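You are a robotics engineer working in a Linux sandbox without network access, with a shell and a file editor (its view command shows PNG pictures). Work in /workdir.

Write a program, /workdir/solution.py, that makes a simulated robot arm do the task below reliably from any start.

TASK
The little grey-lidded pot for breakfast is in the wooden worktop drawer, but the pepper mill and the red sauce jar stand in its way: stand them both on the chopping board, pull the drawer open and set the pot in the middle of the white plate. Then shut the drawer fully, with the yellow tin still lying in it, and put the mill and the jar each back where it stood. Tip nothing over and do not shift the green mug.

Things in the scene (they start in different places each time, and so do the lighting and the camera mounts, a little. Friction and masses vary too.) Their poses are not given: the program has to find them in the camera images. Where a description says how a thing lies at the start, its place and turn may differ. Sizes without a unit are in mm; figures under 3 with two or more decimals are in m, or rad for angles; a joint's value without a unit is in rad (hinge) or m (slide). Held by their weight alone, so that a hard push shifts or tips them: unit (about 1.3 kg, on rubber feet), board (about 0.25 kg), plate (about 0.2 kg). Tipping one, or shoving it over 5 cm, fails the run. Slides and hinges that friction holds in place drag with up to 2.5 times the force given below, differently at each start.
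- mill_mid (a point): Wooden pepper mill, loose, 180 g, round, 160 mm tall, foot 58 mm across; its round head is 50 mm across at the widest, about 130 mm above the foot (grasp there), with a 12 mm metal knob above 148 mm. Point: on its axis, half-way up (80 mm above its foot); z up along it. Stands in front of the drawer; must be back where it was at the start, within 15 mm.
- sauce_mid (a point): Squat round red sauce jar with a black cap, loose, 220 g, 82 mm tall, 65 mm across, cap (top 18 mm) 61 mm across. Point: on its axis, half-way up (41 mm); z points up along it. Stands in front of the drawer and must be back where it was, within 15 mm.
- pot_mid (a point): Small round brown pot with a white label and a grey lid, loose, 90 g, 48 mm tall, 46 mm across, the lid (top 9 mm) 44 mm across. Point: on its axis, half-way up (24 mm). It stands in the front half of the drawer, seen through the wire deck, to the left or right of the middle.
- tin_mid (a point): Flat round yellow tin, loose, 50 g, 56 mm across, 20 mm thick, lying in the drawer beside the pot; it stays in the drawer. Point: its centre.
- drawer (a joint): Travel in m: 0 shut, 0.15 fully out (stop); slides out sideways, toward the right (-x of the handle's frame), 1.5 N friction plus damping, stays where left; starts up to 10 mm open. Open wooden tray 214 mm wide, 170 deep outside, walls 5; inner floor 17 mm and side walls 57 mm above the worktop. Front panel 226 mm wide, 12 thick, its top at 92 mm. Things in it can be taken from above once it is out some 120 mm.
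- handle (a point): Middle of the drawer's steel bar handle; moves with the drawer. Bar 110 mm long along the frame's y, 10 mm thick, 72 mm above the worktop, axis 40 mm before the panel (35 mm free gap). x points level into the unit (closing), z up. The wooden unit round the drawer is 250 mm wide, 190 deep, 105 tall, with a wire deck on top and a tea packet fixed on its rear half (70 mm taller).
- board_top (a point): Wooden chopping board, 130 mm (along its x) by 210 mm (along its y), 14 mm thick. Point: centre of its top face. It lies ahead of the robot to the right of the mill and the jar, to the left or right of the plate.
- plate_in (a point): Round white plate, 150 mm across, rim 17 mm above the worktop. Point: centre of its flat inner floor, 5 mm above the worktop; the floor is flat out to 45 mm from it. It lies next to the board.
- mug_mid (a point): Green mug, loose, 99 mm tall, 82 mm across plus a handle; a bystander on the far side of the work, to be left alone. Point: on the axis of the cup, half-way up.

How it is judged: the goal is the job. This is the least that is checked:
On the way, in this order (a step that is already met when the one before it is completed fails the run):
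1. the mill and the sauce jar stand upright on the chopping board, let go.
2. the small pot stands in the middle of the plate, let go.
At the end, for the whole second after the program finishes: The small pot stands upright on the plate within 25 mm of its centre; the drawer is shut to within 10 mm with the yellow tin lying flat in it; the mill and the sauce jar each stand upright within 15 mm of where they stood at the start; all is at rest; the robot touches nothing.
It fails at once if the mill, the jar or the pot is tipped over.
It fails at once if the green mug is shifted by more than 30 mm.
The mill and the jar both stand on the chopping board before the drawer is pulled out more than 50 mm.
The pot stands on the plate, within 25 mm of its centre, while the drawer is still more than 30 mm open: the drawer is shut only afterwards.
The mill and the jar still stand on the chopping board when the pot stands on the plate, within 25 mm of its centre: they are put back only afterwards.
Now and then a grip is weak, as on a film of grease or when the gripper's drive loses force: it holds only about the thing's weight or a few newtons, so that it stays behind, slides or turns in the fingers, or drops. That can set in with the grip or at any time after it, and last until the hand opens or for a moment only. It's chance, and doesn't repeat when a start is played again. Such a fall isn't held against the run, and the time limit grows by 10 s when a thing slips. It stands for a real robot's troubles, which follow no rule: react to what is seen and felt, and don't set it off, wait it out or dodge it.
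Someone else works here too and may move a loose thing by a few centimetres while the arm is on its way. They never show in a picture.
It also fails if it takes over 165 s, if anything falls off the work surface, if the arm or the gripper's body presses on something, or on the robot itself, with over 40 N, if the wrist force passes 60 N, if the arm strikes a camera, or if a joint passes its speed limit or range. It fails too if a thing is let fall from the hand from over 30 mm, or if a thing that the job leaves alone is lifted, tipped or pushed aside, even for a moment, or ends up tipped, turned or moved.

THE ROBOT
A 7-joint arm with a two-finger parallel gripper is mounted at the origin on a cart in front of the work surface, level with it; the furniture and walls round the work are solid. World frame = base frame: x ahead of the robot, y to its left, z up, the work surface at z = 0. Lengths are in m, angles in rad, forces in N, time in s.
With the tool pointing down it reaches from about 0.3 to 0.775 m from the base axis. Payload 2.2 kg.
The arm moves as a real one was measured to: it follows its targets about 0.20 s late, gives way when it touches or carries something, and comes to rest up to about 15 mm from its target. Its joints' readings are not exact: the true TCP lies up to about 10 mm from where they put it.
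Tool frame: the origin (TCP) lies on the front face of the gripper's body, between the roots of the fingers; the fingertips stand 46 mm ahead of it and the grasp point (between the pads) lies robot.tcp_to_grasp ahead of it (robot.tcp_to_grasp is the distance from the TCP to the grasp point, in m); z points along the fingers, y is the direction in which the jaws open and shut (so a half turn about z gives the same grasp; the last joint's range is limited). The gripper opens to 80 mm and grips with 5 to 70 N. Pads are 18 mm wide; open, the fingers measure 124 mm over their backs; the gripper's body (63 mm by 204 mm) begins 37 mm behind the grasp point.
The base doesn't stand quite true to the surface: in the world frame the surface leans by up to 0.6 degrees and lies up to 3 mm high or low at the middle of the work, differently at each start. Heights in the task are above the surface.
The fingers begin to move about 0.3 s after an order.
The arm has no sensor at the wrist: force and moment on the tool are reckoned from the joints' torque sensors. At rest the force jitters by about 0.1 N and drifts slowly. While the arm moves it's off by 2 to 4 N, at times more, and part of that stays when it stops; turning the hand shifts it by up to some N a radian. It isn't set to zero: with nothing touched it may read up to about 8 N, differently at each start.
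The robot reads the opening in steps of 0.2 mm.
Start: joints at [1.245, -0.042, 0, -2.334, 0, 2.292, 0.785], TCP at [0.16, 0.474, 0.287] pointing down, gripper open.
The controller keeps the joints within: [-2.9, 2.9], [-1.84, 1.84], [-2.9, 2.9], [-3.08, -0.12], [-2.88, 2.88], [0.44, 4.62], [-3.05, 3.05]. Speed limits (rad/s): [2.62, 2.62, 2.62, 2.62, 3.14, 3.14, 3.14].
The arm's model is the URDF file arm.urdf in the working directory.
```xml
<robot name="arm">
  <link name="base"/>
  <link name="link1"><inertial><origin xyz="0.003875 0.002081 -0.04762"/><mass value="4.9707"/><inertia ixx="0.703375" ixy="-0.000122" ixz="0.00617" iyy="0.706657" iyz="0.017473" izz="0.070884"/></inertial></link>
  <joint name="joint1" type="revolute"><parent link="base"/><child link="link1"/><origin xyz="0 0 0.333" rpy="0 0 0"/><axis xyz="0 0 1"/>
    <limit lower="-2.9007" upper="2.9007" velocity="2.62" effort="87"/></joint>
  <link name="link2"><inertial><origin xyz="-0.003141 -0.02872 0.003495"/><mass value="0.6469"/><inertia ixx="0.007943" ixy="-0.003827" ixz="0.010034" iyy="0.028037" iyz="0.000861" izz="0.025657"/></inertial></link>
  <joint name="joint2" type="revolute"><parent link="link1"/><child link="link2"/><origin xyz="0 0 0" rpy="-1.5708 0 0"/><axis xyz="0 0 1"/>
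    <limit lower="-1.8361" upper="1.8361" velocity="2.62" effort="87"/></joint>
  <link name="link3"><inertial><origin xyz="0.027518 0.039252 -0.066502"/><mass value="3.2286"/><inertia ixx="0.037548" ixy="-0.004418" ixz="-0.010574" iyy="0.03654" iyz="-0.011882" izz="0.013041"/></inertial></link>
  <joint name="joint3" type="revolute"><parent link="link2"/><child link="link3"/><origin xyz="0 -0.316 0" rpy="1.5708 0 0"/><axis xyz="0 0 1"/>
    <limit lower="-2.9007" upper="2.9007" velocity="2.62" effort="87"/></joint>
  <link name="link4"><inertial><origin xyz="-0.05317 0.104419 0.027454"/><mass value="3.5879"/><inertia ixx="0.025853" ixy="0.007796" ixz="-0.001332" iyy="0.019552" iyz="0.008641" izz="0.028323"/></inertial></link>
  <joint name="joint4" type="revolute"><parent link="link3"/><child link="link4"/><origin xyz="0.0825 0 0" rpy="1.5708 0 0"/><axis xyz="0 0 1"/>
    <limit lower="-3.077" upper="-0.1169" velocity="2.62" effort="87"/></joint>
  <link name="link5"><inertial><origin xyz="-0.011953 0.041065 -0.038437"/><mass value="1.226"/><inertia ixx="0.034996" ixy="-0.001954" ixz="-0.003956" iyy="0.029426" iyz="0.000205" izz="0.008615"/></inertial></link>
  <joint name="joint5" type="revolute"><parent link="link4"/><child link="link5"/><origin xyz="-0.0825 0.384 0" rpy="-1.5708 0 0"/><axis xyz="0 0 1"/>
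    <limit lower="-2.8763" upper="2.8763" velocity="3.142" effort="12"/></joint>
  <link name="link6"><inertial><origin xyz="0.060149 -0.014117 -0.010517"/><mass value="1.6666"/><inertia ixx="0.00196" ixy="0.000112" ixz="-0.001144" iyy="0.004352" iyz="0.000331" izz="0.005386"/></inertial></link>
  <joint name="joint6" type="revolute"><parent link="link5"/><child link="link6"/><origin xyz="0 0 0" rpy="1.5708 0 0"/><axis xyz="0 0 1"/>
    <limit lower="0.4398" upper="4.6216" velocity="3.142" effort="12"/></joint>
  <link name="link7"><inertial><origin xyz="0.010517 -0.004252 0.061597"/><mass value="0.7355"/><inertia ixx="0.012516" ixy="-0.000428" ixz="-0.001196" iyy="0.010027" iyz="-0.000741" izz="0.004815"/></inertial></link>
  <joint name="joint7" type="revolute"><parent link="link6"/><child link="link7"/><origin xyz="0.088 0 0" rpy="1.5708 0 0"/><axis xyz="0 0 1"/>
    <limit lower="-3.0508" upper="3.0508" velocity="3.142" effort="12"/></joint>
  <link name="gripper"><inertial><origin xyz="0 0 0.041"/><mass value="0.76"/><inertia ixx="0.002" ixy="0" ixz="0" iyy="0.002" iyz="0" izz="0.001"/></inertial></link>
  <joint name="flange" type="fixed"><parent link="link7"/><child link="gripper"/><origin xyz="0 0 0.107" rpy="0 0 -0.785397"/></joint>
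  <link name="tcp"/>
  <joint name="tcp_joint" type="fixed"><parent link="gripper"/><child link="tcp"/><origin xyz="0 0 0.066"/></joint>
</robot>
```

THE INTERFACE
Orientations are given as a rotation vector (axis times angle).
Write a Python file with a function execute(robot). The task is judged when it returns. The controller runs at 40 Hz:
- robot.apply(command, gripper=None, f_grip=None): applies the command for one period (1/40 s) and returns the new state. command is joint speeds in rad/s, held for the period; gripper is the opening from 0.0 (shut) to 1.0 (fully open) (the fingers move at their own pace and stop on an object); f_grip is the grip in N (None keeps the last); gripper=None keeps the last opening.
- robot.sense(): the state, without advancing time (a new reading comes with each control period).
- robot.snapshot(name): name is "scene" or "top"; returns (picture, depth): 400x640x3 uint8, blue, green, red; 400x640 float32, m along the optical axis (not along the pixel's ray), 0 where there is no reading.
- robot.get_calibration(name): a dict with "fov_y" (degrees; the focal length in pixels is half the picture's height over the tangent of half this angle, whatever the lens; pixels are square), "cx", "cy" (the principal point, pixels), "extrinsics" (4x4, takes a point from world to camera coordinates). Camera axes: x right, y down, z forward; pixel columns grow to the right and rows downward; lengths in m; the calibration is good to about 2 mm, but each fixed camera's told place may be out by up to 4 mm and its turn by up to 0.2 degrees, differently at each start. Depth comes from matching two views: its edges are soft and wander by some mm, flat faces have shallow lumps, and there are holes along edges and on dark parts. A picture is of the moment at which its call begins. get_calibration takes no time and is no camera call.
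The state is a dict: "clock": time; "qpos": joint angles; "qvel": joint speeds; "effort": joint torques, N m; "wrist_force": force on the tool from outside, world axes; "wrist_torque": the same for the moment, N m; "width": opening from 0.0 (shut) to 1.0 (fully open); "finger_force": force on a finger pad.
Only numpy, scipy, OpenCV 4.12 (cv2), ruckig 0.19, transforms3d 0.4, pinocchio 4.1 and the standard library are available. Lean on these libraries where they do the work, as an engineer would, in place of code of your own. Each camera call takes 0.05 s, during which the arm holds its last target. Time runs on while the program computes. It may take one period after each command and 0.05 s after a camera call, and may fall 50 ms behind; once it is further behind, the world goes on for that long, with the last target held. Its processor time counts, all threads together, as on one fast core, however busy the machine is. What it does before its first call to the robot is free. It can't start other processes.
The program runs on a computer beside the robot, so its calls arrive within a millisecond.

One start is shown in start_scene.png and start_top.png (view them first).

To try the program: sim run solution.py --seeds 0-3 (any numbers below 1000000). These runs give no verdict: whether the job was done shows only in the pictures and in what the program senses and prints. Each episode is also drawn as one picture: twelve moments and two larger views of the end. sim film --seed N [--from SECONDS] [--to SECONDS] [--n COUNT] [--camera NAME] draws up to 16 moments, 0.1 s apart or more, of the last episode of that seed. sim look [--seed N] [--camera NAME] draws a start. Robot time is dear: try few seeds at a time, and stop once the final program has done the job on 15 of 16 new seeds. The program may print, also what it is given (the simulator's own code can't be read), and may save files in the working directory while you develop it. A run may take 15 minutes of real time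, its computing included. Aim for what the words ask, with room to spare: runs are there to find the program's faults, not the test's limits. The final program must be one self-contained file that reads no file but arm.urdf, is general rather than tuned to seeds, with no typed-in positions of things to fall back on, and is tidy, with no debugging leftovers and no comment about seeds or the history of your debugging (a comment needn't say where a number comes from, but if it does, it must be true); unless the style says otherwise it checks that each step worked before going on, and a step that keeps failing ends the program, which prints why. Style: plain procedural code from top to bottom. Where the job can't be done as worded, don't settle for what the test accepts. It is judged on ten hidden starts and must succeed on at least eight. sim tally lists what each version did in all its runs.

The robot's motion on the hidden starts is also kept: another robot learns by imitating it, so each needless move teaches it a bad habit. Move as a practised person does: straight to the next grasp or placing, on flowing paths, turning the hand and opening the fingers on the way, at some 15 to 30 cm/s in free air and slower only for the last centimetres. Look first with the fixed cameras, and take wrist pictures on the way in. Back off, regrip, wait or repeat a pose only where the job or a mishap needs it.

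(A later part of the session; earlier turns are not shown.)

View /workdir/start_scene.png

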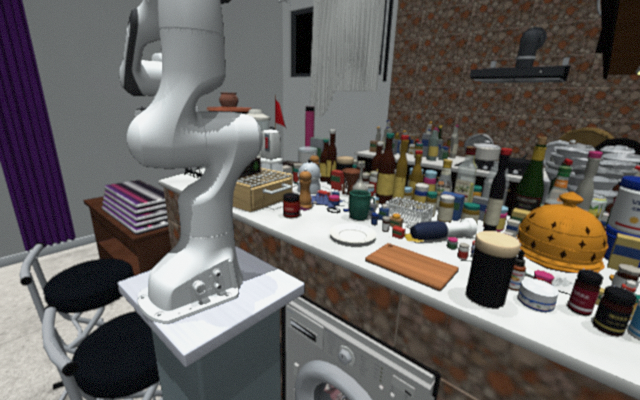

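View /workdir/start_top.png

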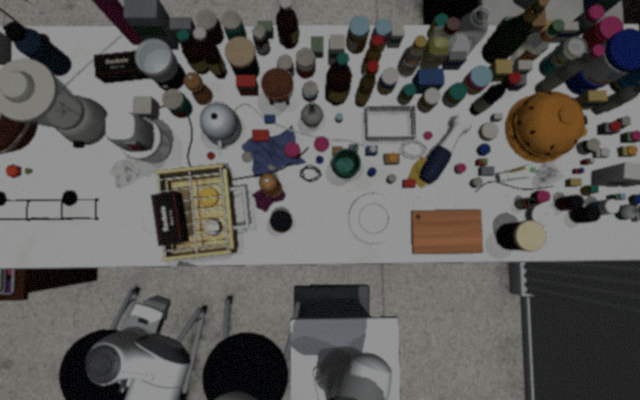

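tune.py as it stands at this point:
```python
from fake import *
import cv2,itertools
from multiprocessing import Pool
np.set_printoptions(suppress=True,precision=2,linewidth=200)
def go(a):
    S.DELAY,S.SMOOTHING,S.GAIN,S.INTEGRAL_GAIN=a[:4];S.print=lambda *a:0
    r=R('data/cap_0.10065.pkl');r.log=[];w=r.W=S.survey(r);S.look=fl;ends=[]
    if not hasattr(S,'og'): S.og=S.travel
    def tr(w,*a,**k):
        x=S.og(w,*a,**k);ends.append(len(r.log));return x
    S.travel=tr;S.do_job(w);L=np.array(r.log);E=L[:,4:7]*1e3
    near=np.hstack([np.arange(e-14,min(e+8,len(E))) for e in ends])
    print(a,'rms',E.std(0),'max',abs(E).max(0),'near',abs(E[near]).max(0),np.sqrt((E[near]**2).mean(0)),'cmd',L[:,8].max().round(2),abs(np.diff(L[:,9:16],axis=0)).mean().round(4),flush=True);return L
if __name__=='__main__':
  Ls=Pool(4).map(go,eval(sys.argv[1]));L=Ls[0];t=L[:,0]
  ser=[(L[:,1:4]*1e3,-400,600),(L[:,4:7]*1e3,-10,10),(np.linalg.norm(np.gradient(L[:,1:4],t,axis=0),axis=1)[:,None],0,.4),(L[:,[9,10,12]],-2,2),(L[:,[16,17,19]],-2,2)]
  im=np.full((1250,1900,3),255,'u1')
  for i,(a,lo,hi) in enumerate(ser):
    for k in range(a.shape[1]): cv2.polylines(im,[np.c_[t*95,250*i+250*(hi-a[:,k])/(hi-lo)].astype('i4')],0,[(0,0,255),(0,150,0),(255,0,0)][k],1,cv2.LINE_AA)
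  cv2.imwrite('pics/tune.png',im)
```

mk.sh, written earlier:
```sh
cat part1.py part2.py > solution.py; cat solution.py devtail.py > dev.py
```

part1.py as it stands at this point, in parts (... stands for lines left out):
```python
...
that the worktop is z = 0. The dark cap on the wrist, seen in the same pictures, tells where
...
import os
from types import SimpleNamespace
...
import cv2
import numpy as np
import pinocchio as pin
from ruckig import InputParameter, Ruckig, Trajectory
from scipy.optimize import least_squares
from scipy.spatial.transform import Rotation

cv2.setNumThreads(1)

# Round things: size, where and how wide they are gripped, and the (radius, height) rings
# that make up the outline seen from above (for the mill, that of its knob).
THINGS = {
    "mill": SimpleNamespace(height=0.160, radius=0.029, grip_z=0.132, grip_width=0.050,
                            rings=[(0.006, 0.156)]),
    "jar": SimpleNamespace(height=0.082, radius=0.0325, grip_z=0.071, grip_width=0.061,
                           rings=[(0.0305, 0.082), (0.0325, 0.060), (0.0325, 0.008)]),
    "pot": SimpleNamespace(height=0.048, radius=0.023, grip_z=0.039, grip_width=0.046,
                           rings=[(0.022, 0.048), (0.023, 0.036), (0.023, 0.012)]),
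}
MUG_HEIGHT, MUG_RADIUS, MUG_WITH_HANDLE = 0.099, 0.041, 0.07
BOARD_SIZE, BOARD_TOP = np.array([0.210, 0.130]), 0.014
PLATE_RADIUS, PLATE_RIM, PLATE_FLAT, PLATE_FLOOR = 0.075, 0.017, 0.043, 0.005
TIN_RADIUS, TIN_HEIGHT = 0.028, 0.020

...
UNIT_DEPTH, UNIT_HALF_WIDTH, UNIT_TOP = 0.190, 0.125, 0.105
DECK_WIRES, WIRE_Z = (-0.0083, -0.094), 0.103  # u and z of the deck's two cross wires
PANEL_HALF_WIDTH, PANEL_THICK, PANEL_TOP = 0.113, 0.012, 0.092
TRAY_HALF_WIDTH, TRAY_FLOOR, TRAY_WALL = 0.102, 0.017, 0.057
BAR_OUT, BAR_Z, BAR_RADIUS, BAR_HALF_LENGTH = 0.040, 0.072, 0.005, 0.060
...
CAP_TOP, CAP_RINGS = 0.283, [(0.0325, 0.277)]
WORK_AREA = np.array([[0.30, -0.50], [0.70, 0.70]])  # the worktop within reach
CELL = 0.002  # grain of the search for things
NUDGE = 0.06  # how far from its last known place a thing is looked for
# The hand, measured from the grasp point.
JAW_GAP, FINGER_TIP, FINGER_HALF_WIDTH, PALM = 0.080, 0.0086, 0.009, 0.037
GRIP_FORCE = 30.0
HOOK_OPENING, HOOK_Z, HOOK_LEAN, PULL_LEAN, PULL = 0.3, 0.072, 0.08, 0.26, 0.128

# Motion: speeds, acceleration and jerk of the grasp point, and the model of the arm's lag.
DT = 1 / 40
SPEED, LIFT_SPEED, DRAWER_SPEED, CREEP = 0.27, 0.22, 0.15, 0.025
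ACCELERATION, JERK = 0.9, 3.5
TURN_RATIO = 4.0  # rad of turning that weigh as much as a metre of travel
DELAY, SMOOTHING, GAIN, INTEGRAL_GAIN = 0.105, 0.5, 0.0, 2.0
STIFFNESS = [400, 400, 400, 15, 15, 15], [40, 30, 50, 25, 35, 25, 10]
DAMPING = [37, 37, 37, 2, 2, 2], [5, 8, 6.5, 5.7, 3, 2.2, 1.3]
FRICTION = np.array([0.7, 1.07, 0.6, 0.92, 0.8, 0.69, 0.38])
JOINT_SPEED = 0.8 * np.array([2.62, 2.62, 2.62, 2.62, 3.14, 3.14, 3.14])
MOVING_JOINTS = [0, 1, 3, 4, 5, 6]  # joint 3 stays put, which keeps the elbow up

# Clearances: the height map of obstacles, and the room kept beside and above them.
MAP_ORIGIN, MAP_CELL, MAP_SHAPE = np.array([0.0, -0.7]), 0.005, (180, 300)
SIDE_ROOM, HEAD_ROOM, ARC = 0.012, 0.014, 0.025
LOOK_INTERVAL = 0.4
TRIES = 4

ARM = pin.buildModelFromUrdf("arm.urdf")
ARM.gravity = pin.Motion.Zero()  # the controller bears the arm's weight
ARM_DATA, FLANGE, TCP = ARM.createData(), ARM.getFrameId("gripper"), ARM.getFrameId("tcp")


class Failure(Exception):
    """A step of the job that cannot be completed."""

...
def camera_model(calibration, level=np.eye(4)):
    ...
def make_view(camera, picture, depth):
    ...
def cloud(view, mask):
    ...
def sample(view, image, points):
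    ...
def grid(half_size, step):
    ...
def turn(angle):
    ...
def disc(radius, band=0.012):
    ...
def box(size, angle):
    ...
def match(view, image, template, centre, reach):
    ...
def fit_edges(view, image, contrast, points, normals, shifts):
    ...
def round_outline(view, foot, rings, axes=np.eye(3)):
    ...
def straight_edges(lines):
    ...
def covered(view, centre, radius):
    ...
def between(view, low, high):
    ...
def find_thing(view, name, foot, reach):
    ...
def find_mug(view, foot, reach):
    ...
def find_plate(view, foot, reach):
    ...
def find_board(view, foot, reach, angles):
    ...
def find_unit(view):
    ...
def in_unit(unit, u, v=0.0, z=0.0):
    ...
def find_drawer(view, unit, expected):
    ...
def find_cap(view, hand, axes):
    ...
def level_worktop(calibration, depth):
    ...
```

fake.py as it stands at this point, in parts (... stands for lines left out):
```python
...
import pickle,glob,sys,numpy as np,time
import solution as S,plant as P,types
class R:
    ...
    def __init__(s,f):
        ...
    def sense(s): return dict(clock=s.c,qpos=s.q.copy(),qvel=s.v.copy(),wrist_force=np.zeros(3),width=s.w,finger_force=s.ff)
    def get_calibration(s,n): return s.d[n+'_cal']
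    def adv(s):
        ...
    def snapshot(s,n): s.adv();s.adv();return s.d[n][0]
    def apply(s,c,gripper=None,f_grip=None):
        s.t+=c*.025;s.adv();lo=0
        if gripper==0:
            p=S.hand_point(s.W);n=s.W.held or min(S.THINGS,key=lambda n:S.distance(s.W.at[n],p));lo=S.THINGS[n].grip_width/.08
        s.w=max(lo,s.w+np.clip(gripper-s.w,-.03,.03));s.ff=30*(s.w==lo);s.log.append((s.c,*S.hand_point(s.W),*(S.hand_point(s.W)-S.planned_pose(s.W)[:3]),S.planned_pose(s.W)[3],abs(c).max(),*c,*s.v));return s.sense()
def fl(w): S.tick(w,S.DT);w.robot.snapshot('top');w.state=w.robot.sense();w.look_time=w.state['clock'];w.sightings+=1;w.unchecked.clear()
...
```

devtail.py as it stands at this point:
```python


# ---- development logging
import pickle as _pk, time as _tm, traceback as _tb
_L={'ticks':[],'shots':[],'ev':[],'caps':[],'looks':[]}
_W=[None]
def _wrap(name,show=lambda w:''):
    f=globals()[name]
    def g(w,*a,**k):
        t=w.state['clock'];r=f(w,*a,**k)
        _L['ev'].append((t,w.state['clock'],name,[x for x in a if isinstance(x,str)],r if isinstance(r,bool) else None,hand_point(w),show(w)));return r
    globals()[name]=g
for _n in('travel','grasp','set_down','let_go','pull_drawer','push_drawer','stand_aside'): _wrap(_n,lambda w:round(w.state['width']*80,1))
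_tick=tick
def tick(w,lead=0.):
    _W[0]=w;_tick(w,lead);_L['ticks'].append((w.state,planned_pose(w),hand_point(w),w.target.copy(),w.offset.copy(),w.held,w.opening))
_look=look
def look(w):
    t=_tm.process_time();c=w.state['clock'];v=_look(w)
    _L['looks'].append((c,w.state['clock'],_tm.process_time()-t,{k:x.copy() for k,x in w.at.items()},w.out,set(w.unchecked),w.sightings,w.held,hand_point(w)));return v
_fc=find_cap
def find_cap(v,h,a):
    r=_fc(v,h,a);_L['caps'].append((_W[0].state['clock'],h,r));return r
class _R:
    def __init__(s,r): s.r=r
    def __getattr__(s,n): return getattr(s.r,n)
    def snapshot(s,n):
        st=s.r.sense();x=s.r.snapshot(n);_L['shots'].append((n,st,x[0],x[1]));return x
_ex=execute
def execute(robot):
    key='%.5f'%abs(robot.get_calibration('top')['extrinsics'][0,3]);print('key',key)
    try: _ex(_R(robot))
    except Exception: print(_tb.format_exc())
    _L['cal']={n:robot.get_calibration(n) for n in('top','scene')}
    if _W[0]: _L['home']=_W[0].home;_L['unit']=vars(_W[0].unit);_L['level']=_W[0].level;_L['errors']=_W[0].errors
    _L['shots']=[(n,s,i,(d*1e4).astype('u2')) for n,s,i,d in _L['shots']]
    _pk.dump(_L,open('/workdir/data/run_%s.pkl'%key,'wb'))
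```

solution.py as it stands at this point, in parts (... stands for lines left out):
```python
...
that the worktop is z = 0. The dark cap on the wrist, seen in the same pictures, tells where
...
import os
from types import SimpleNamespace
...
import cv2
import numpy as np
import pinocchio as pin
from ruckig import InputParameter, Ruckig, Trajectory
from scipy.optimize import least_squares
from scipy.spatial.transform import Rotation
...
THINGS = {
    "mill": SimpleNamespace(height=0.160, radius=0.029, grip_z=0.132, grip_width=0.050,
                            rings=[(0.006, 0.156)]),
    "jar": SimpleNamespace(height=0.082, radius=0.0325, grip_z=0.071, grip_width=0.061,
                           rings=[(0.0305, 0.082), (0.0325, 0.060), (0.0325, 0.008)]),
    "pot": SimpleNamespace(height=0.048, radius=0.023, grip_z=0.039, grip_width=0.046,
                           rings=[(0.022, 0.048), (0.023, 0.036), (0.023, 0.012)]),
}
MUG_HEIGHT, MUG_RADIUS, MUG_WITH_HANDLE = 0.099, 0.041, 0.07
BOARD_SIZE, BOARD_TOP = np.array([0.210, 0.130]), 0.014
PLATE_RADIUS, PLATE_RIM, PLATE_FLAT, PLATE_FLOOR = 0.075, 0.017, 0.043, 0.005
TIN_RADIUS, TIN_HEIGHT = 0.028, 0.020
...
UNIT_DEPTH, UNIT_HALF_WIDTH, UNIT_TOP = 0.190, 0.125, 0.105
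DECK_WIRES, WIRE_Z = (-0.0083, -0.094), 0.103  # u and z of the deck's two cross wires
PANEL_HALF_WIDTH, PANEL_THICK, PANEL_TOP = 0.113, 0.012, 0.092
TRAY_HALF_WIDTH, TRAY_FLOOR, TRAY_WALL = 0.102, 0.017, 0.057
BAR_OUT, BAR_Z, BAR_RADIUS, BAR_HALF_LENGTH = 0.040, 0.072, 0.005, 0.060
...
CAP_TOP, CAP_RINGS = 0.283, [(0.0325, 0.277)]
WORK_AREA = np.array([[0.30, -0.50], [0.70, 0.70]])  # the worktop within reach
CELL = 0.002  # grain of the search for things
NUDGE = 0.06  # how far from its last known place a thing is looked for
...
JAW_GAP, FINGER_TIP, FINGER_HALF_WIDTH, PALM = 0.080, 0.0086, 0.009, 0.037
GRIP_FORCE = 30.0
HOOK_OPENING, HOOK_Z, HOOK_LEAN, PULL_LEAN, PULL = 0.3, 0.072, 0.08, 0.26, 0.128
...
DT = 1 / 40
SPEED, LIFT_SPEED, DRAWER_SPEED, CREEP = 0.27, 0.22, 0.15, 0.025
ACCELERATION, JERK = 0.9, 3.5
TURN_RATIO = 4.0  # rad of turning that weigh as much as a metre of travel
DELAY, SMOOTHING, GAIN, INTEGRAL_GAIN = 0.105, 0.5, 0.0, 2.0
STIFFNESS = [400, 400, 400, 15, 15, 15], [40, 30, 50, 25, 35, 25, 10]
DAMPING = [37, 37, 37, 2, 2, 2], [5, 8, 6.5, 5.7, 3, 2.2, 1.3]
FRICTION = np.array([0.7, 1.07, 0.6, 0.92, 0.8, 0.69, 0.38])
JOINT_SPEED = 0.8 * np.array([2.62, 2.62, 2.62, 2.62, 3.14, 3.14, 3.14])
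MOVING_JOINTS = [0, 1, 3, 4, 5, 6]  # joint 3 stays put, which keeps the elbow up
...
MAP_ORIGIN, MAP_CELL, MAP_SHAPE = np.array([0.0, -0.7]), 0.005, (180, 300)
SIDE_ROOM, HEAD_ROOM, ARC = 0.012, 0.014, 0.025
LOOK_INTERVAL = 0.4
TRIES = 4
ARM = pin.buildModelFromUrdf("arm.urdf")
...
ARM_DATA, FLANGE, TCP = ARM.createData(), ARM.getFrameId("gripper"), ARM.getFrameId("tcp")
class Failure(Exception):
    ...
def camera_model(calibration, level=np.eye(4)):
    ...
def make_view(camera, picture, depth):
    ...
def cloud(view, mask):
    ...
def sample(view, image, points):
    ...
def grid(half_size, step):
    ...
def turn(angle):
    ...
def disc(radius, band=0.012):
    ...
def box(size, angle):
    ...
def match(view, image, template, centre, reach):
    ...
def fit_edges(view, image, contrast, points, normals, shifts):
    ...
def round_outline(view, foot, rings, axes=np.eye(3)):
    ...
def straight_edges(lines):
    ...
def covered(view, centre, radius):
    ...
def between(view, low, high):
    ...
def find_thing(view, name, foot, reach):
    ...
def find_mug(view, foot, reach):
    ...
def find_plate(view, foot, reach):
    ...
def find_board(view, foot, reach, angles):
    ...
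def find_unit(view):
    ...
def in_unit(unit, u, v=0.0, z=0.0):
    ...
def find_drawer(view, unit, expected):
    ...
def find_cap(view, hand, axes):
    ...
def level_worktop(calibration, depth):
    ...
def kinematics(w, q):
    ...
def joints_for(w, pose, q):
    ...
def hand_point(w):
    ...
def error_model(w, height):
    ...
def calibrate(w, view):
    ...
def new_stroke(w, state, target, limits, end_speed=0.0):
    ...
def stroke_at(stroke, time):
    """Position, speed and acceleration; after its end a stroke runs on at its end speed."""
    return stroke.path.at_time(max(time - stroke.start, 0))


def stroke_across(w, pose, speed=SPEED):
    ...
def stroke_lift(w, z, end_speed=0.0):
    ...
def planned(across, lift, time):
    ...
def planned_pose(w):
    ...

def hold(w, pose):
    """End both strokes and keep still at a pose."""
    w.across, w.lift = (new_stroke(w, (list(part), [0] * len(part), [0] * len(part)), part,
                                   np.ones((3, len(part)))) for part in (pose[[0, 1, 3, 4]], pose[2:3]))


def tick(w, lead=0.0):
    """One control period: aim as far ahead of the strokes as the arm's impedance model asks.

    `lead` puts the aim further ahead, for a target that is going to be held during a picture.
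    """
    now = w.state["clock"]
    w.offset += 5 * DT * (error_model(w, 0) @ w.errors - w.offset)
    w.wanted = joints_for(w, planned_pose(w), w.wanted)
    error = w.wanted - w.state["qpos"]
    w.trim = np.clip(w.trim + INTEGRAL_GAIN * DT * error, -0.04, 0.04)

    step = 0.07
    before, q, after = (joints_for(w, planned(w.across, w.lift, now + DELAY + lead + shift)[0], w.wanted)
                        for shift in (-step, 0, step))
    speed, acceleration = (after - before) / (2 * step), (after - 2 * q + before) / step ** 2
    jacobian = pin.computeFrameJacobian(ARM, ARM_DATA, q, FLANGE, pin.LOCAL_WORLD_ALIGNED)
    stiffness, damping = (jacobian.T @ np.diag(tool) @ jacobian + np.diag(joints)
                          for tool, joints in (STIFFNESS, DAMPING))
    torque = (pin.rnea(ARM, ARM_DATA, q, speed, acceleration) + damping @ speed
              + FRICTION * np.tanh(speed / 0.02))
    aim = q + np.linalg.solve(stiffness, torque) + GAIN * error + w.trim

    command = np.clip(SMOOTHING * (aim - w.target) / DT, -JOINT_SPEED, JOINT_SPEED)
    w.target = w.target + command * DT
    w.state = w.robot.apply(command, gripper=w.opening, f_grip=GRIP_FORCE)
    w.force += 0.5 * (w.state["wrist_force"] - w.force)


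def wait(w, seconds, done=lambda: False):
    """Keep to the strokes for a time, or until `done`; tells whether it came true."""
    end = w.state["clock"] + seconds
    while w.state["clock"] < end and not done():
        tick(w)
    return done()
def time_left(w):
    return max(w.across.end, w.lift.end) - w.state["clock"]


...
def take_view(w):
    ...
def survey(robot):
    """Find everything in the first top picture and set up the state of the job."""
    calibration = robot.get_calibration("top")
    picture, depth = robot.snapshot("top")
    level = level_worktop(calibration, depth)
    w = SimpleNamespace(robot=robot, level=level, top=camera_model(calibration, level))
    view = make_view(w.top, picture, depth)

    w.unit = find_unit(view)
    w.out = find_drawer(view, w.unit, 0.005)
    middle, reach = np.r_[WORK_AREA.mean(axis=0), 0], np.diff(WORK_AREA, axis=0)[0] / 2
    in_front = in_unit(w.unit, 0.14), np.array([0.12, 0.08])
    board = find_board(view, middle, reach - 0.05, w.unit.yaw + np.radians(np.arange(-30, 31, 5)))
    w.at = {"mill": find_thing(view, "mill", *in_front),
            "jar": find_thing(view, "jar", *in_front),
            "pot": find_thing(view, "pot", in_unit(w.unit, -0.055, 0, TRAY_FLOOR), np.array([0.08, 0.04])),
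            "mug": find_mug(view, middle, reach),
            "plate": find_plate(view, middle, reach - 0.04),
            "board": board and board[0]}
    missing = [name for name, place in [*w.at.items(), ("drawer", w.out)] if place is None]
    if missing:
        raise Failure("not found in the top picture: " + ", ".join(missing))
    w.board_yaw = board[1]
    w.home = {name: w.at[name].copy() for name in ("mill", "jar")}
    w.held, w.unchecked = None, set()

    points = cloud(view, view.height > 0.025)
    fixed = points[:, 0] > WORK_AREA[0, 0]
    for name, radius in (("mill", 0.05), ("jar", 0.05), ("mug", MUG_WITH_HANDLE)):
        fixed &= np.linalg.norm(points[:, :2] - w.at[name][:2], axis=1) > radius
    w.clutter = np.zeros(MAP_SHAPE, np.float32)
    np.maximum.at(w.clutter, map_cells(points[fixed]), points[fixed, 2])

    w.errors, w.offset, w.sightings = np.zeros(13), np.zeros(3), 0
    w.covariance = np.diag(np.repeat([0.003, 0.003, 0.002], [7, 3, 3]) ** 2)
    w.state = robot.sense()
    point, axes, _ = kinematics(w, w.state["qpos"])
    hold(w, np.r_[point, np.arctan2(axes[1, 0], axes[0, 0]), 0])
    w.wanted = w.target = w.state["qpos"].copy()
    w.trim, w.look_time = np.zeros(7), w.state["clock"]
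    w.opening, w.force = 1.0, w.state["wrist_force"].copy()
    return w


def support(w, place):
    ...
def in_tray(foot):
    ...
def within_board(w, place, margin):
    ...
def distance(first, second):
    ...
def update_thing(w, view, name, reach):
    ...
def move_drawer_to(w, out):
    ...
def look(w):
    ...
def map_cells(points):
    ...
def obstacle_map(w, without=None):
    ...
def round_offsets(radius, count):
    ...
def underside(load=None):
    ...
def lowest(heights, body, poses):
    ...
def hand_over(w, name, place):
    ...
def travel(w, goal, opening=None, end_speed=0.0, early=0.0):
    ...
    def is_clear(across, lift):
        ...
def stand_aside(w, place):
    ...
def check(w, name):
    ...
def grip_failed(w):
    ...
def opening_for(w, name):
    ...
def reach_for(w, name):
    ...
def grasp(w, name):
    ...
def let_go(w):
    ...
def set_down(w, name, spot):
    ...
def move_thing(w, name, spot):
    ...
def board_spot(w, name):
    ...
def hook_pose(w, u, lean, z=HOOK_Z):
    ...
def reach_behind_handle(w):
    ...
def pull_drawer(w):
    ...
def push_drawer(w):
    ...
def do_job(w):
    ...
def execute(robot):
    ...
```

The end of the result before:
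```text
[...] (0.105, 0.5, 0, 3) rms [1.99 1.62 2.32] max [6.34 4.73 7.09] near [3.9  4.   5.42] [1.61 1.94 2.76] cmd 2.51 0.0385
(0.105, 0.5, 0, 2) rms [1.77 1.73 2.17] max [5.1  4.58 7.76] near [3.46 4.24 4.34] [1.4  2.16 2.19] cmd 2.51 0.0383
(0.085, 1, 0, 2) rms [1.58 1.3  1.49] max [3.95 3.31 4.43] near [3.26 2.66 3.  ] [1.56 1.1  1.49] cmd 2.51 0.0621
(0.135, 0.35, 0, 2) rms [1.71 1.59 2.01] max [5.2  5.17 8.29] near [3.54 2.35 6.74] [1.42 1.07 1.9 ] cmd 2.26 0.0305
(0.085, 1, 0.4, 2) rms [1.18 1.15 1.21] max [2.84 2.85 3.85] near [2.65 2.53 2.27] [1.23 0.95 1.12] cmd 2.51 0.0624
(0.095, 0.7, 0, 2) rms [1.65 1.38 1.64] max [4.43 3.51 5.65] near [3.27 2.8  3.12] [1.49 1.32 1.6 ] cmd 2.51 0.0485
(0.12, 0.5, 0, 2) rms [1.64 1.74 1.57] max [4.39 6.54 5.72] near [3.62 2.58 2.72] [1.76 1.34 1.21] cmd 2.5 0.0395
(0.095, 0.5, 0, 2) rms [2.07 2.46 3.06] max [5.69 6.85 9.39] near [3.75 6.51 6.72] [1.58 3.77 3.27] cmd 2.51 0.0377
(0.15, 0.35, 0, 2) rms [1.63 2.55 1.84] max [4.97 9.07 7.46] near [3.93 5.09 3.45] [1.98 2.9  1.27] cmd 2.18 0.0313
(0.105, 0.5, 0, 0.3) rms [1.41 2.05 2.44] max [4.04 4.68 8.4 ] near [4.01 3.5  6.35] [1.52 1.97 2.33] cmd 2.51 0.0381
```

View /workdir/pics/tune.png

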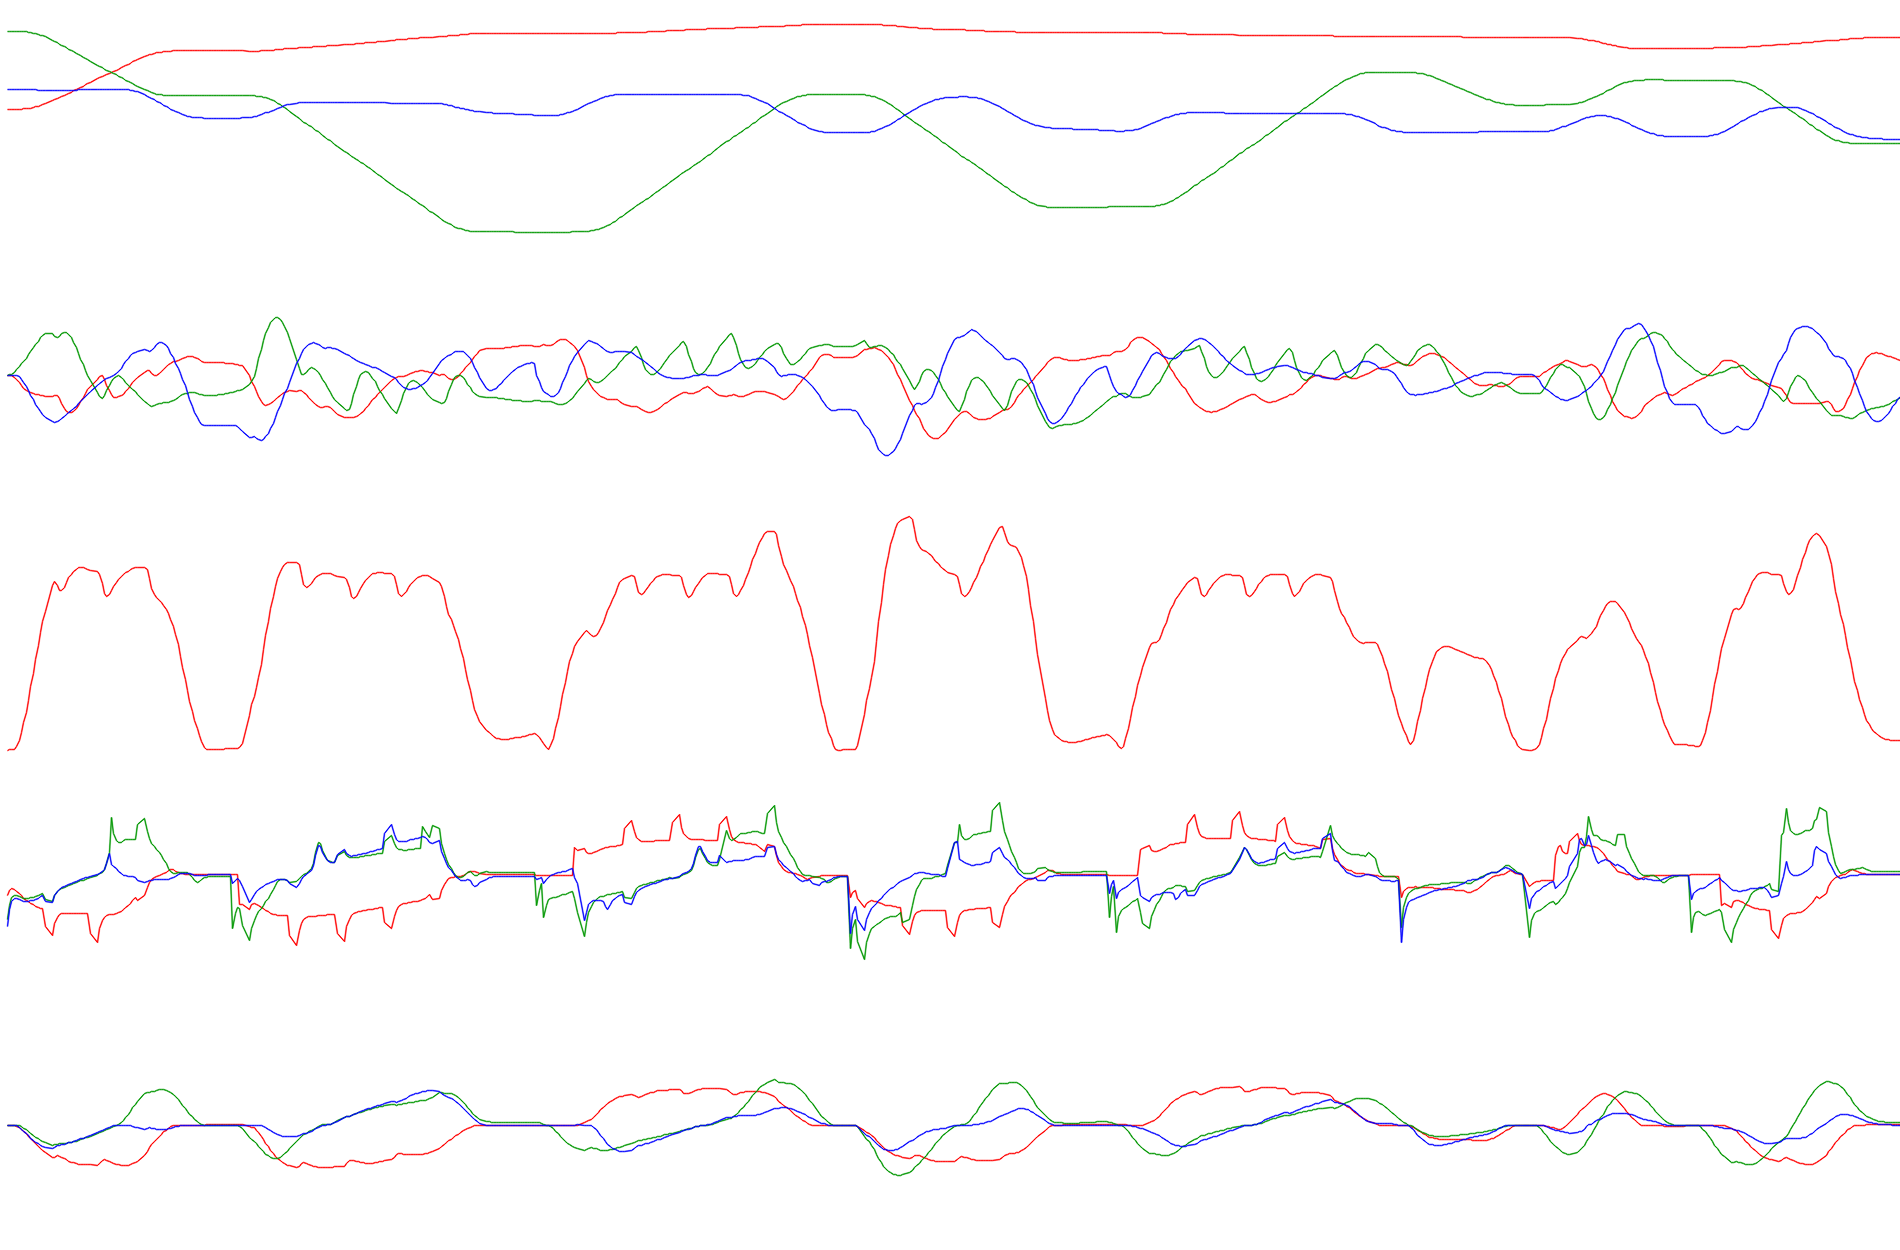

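```bash
cd /workdir; python3 - <<'E'
s=open('part2.py').read()
a=s.index("def tick");b=s.index("def wait")
s=s[:a]+'''def tick(w, lead=0.0):
    """One control period: aim as far ahead of the strokes as the arm's impedance asks.

    The arm then follows the strokes DELAY late. `lead` puts the aim further ahead, for a
    target that is going to be held during a picture.
    """
    now, step = w.state["clock"], 0.02
    w.offset += 5 * DT * (error_model(w, 0) @ w.errors - w.offset)
    motion = planned(w.across, w.lift, now + lead)
    before, q, after = (joints_for(w, [1, t, t * t / 2] @ motion, w.recent[-1][1:]) for t in (-step, 0, step))
    speed, acceleration = (after - before) / (2 * step), (after - 2 * q + before) / step ** 2
    w.recent = np.vstack([w.recent[-9:], np.r_[now + lead, q]])
    error = [np.interp(now - DELAY, w.recent[:, 0], angles) for angles in w.recent.T[1:]] - w.state["qpos"]
    w.trim = np.clip(w.trim + INTEGRAL_GAIN * DT * error, -0.04, 0.04)

    jacobian = pin.computeFrameJacobian(ARM, ARM_DATA, q, FLANGE, pin.LOCAL_WORLD_ALIGNED)
    stiffness, damping = (jacobian.T @ np.diag(tool) @ jacobian + np.diag(joints)
                          for tool, joints in (STIFFNESS, DAMPING))
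    torque = (pin.rnea(ARM, ARM_DATA, q, speed, acceleration) + damping @ speed + SAG
              + FRICTION * np.tanh(speed / STICK) + jacobian[2] * (THINGS[w.held].weight if w.held else 0))
    aim = q + np.linalg.solve(stiffness, torque) + GAIN * error + w.trim

    command = np.clip(SMOOTHING * (aim - w.target) / DT, -JOINT_SPEED, JOINT_SPEED)
    w.target = w.target + command * DT
    w.state = w.robot.apply(command, gripper=w.opening, f_grip=GRIP_FORCE)
    w.force += 0.5 * (w.state["wrist_force"] - w.force)


'''+s[b:]
s=s.replace("    return stroke.path.at_time(max(time - stroke.start, 0))","    return stroke.path.at_time(time - stroke.start)")
s=s.replace('''w.wanted = w.target = w.state["qpos"].copy()''','''w.target = w.state["qpos"].copy()
    w.recent = np.r_[w.state["clock"] - DT, w.target][None]''')
s=s.replace('''    return max(w.across.end, w.lift.end) - w.state["clock"]''','''    """Until the arm has come to the end of both strokes."""
    return max(w.across.end, w.lift.end) + DELAY - w.state["clock"]''')
open('part2.py','w').write(s)
s=open('part1.py').read()
s=s.replace('''FRICTION = ''','''SAG, STICK = np.array([0.1, -1.1, 0.3, 0.28, 0, 0.08, 0]), 0.02
FRICTION = ''').replace("0.27, 0.22, 0.15, 0.025","0.25, 0.18, 0.15, 0.025").replace("ACCELERATION, JERK = 0.9, 3.5","ACCELERATION, JERK = 0.8, 3.0")
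s=s.replace("rings=[(0.006","weight=1.8, rings=[(0.006").replace("rings=[(0.0305","weight=2.2, rings=[(0.0305").replace("rings=[(0.022","weight=0.9, rings=[(0.022")
s=s.replace("ARM.gravity =","ARM.armature = np.array([0.2, 0.2, 0.15, 0.14, 0.05, 0.06, 0.06])\nARM.gravity =")
open('part1.py','w').write(s)
s=open('fake.py').read()
s=s.replace("S.planned_pose(s.W)[:3]","S.kinematics(s.W,np.array([np.interp(s.c-S.DELAY,s.W.recent[:,0],a) for a in s.W.recent.T[1:]]))[0]-s.W.offset");open('fake.py','w').write(s)
s=open('devtail.py').read()
s=s.replace("(w.state,planned_pose(w),","(w.state,kinematics(w,np.array([np.interp(w.state['clock']-DELAY,w.recent[:,0],a) for a in w.recent.T[1:]]))[0]+w.offset,");open('devtail.py','w').write(s)
s=open('tune.py').read()
s=s.replace("=a[:4];","=a[:4];S.STICK=a[4];");open('tune.py','w').write(s)
E
sh mk.sh;OPENBLAS_NUM_THREADS=1 python3 tune.py "[(.105,.5,.3,1.5,.01),(.1,.5,.3,1.5,.01),(.11,.5,.3,1.5,.01),(.105,.5,.3,1.5,.03),(.105,.5,.3,1.5,.004),(.105,.5,0,1.5,.01),(.105,.5,.3,.7,.01),(.105,.5,.3,3,.01),(.09,.7,.3,1.5,.01),(.09,.7,.5,2,.01),(.105,.5,.6,2,.01),(.105,.5,.9,2,.01)]"
```

View /workdir/pics/tune.png

```text
(0.1, 0.5, 0.3, 1.5, 0.01) rms [1.38 4.65 3.  ] max [8.15 9.95 7.84] near [2.32 4.41 7.83] [0.9  1.43 2.73] cmd 2.28 0.0342
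(0.11, 0.5, 0.3, 1.5, 0.01) rms [1.2  4.07 2.33] max [6.89 8.48 6.62] near [1.87 4.46 5.93] [0.69 1.1  2.28] cmd 2.27 0.034
(0.105, 0.5, 0.3, 1.5, 0.03) rms [1.31 4.28 2.66] max [7.3  8.99 6.95] near [2.01 4.08 6.95] [0.75 0.99 2.48] cmd 2.28 0.029
(0.105, 0.5, 0.3, 1.5, 0.01) rms [1.27 4.32 2.65] max [7.52 9.2  7.18] near [2.01 4.13 6.88] [0.73 1.01 2.48] cmd 2.28 0.0341
(0.105, 0.5, 0, 1.5, 0.01) rms [1.35 4.28 2.78] max [7.63 9.26 8.08] near [2.05 3.95 6.88] [0.76 1.03 2.57] cmd 2.28 0.0341
(0.105, 0.5, 0.3, 0.7, 0.01) rms [1.28 4.6  2.69] max [7.46 9.71 7.47] near [2.27 4.15 6.49] [0.78 1.02 2.57] cmd 2.27 0.0341
(0.105, 0.5, 0.3, 1.5, 0.004) rms [1.28 4.42 2.65] max [7.65 8.94 7.2 ] near [1.98 4.25 6.86] [0.74 1.07 2.49] cmd 2.27 0.038
(0.105, 0.5, 0.3, 3, 0.01) rms [1.28 4.21 2.51] max [7.5  8.86 7.33] near [1.79 4.54 7.33] [0.83 1.02 2.36] cmd 2.28 0.0341
(0.09, 0.7, 0.3, 1.5, 0.01) rms [1.21 4.16 2.5 ] max [6.93 8.2  6.69] near [1.93 4.22 5.94] [0.63 0.84 2.28] cmd 2.51 0.0436
(0.09, 0.7, 0.5, 2, 0.01) rms [1.17 4.16 2.42] max [6.6 7.8 6.2] near [1.84 4.48 5.89] [0.66 0.88 2.2 ] cmd 2.51 0.0438
(0.105, 0.5, 0.6, 2, 0.01) rms [1.23 4.31 2.54] max [7.14 8.9  6.95] near [1.97 4.5  6.89] [0.82 1.11 2.38] cmd 2.27 0.0341
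(0.105, 0.5, 0.9, 2, 0.01) rms [1.21 4.39 2.51] max [6.69 8.98 6.8 ] near [2.36 5.15 6.68] [0.97 1.28 2.35] cmd 2.27 0.0343
```

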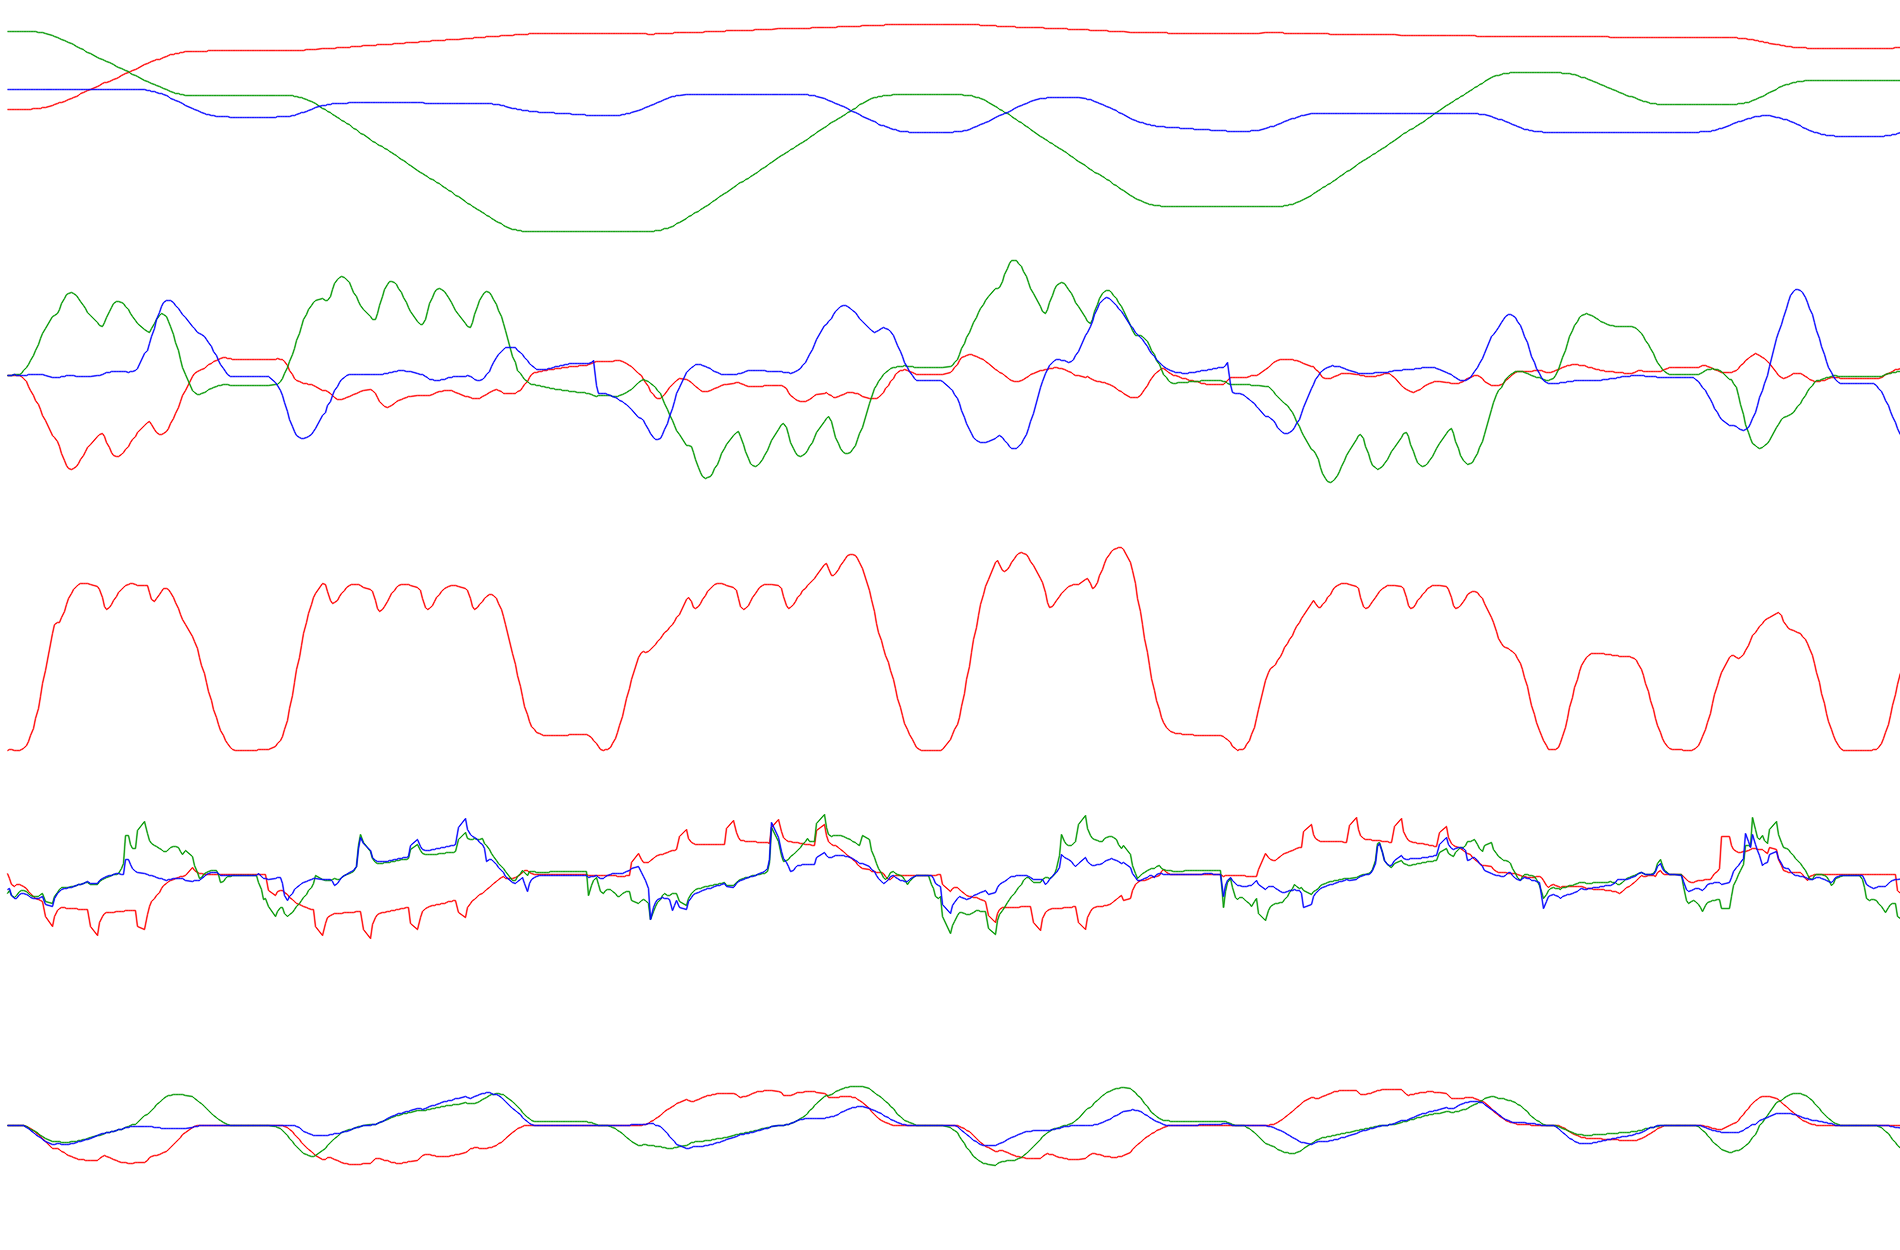

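```bash
cd /workdir; sed -i 's/= 0.105, 0.5, 0.0, 2.0/= 0.115, 0.5, 0.3, 1.5/' part1.py; sh mk.sh; time sim run dev.py --seeds 0; python3 rep.py 0.10065
```

View /workdir/pics/r_0.10065.png

```text
seed 0: stopped at 45.84 s: the program stopped with an error, or used up its computing time (45.84 s, 0.34 s of it while the program computed)
  peaks (forces smoothed over 0.04 s; joint_speed as a share of its limit): {'wrist_N': 6.51, 'joint_speed': 0.43}
  printed:
    Traceback (most recent call last):
      File "/workdir/dev.py", line 894, in execute
        _pk.dump(_L,open('/workdir/data/run_%s.pkl'%key,'wb'))
        ~~~~~~~~^^^^^^^^^^^^^^^^^^^^^^^^^^^^^^^^^^^^^^^^^^^^^^
    OSError: [Errno 27] File too large
    key 0.10065
    unchecked before pull set()
    unchecked before push set()
    end set() -0.000999999999999733 [array([-2.6, -5.5,  0. ]), array([-9.1, -5.9,  0. ])] [-6.4  0.1  5. ]
seed 0 drawn, picture: /workdir/pics/film_16_0.png
1 run

real	4m54.650s
user	0m0.093s
sys	0m0.009s
Traceback (most recent call last):
  File "/workdir/rep.py", line 4, in <module>
    L=pickle.load(open('data/run_%s.pkl'%key,'rb'));T=L['ticks'];print('==',key,'errors',L['errors']*1e3,'first tick',T[0][0]['clock'])
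_pickle.UnpicklingError: pickle data was truncated
```

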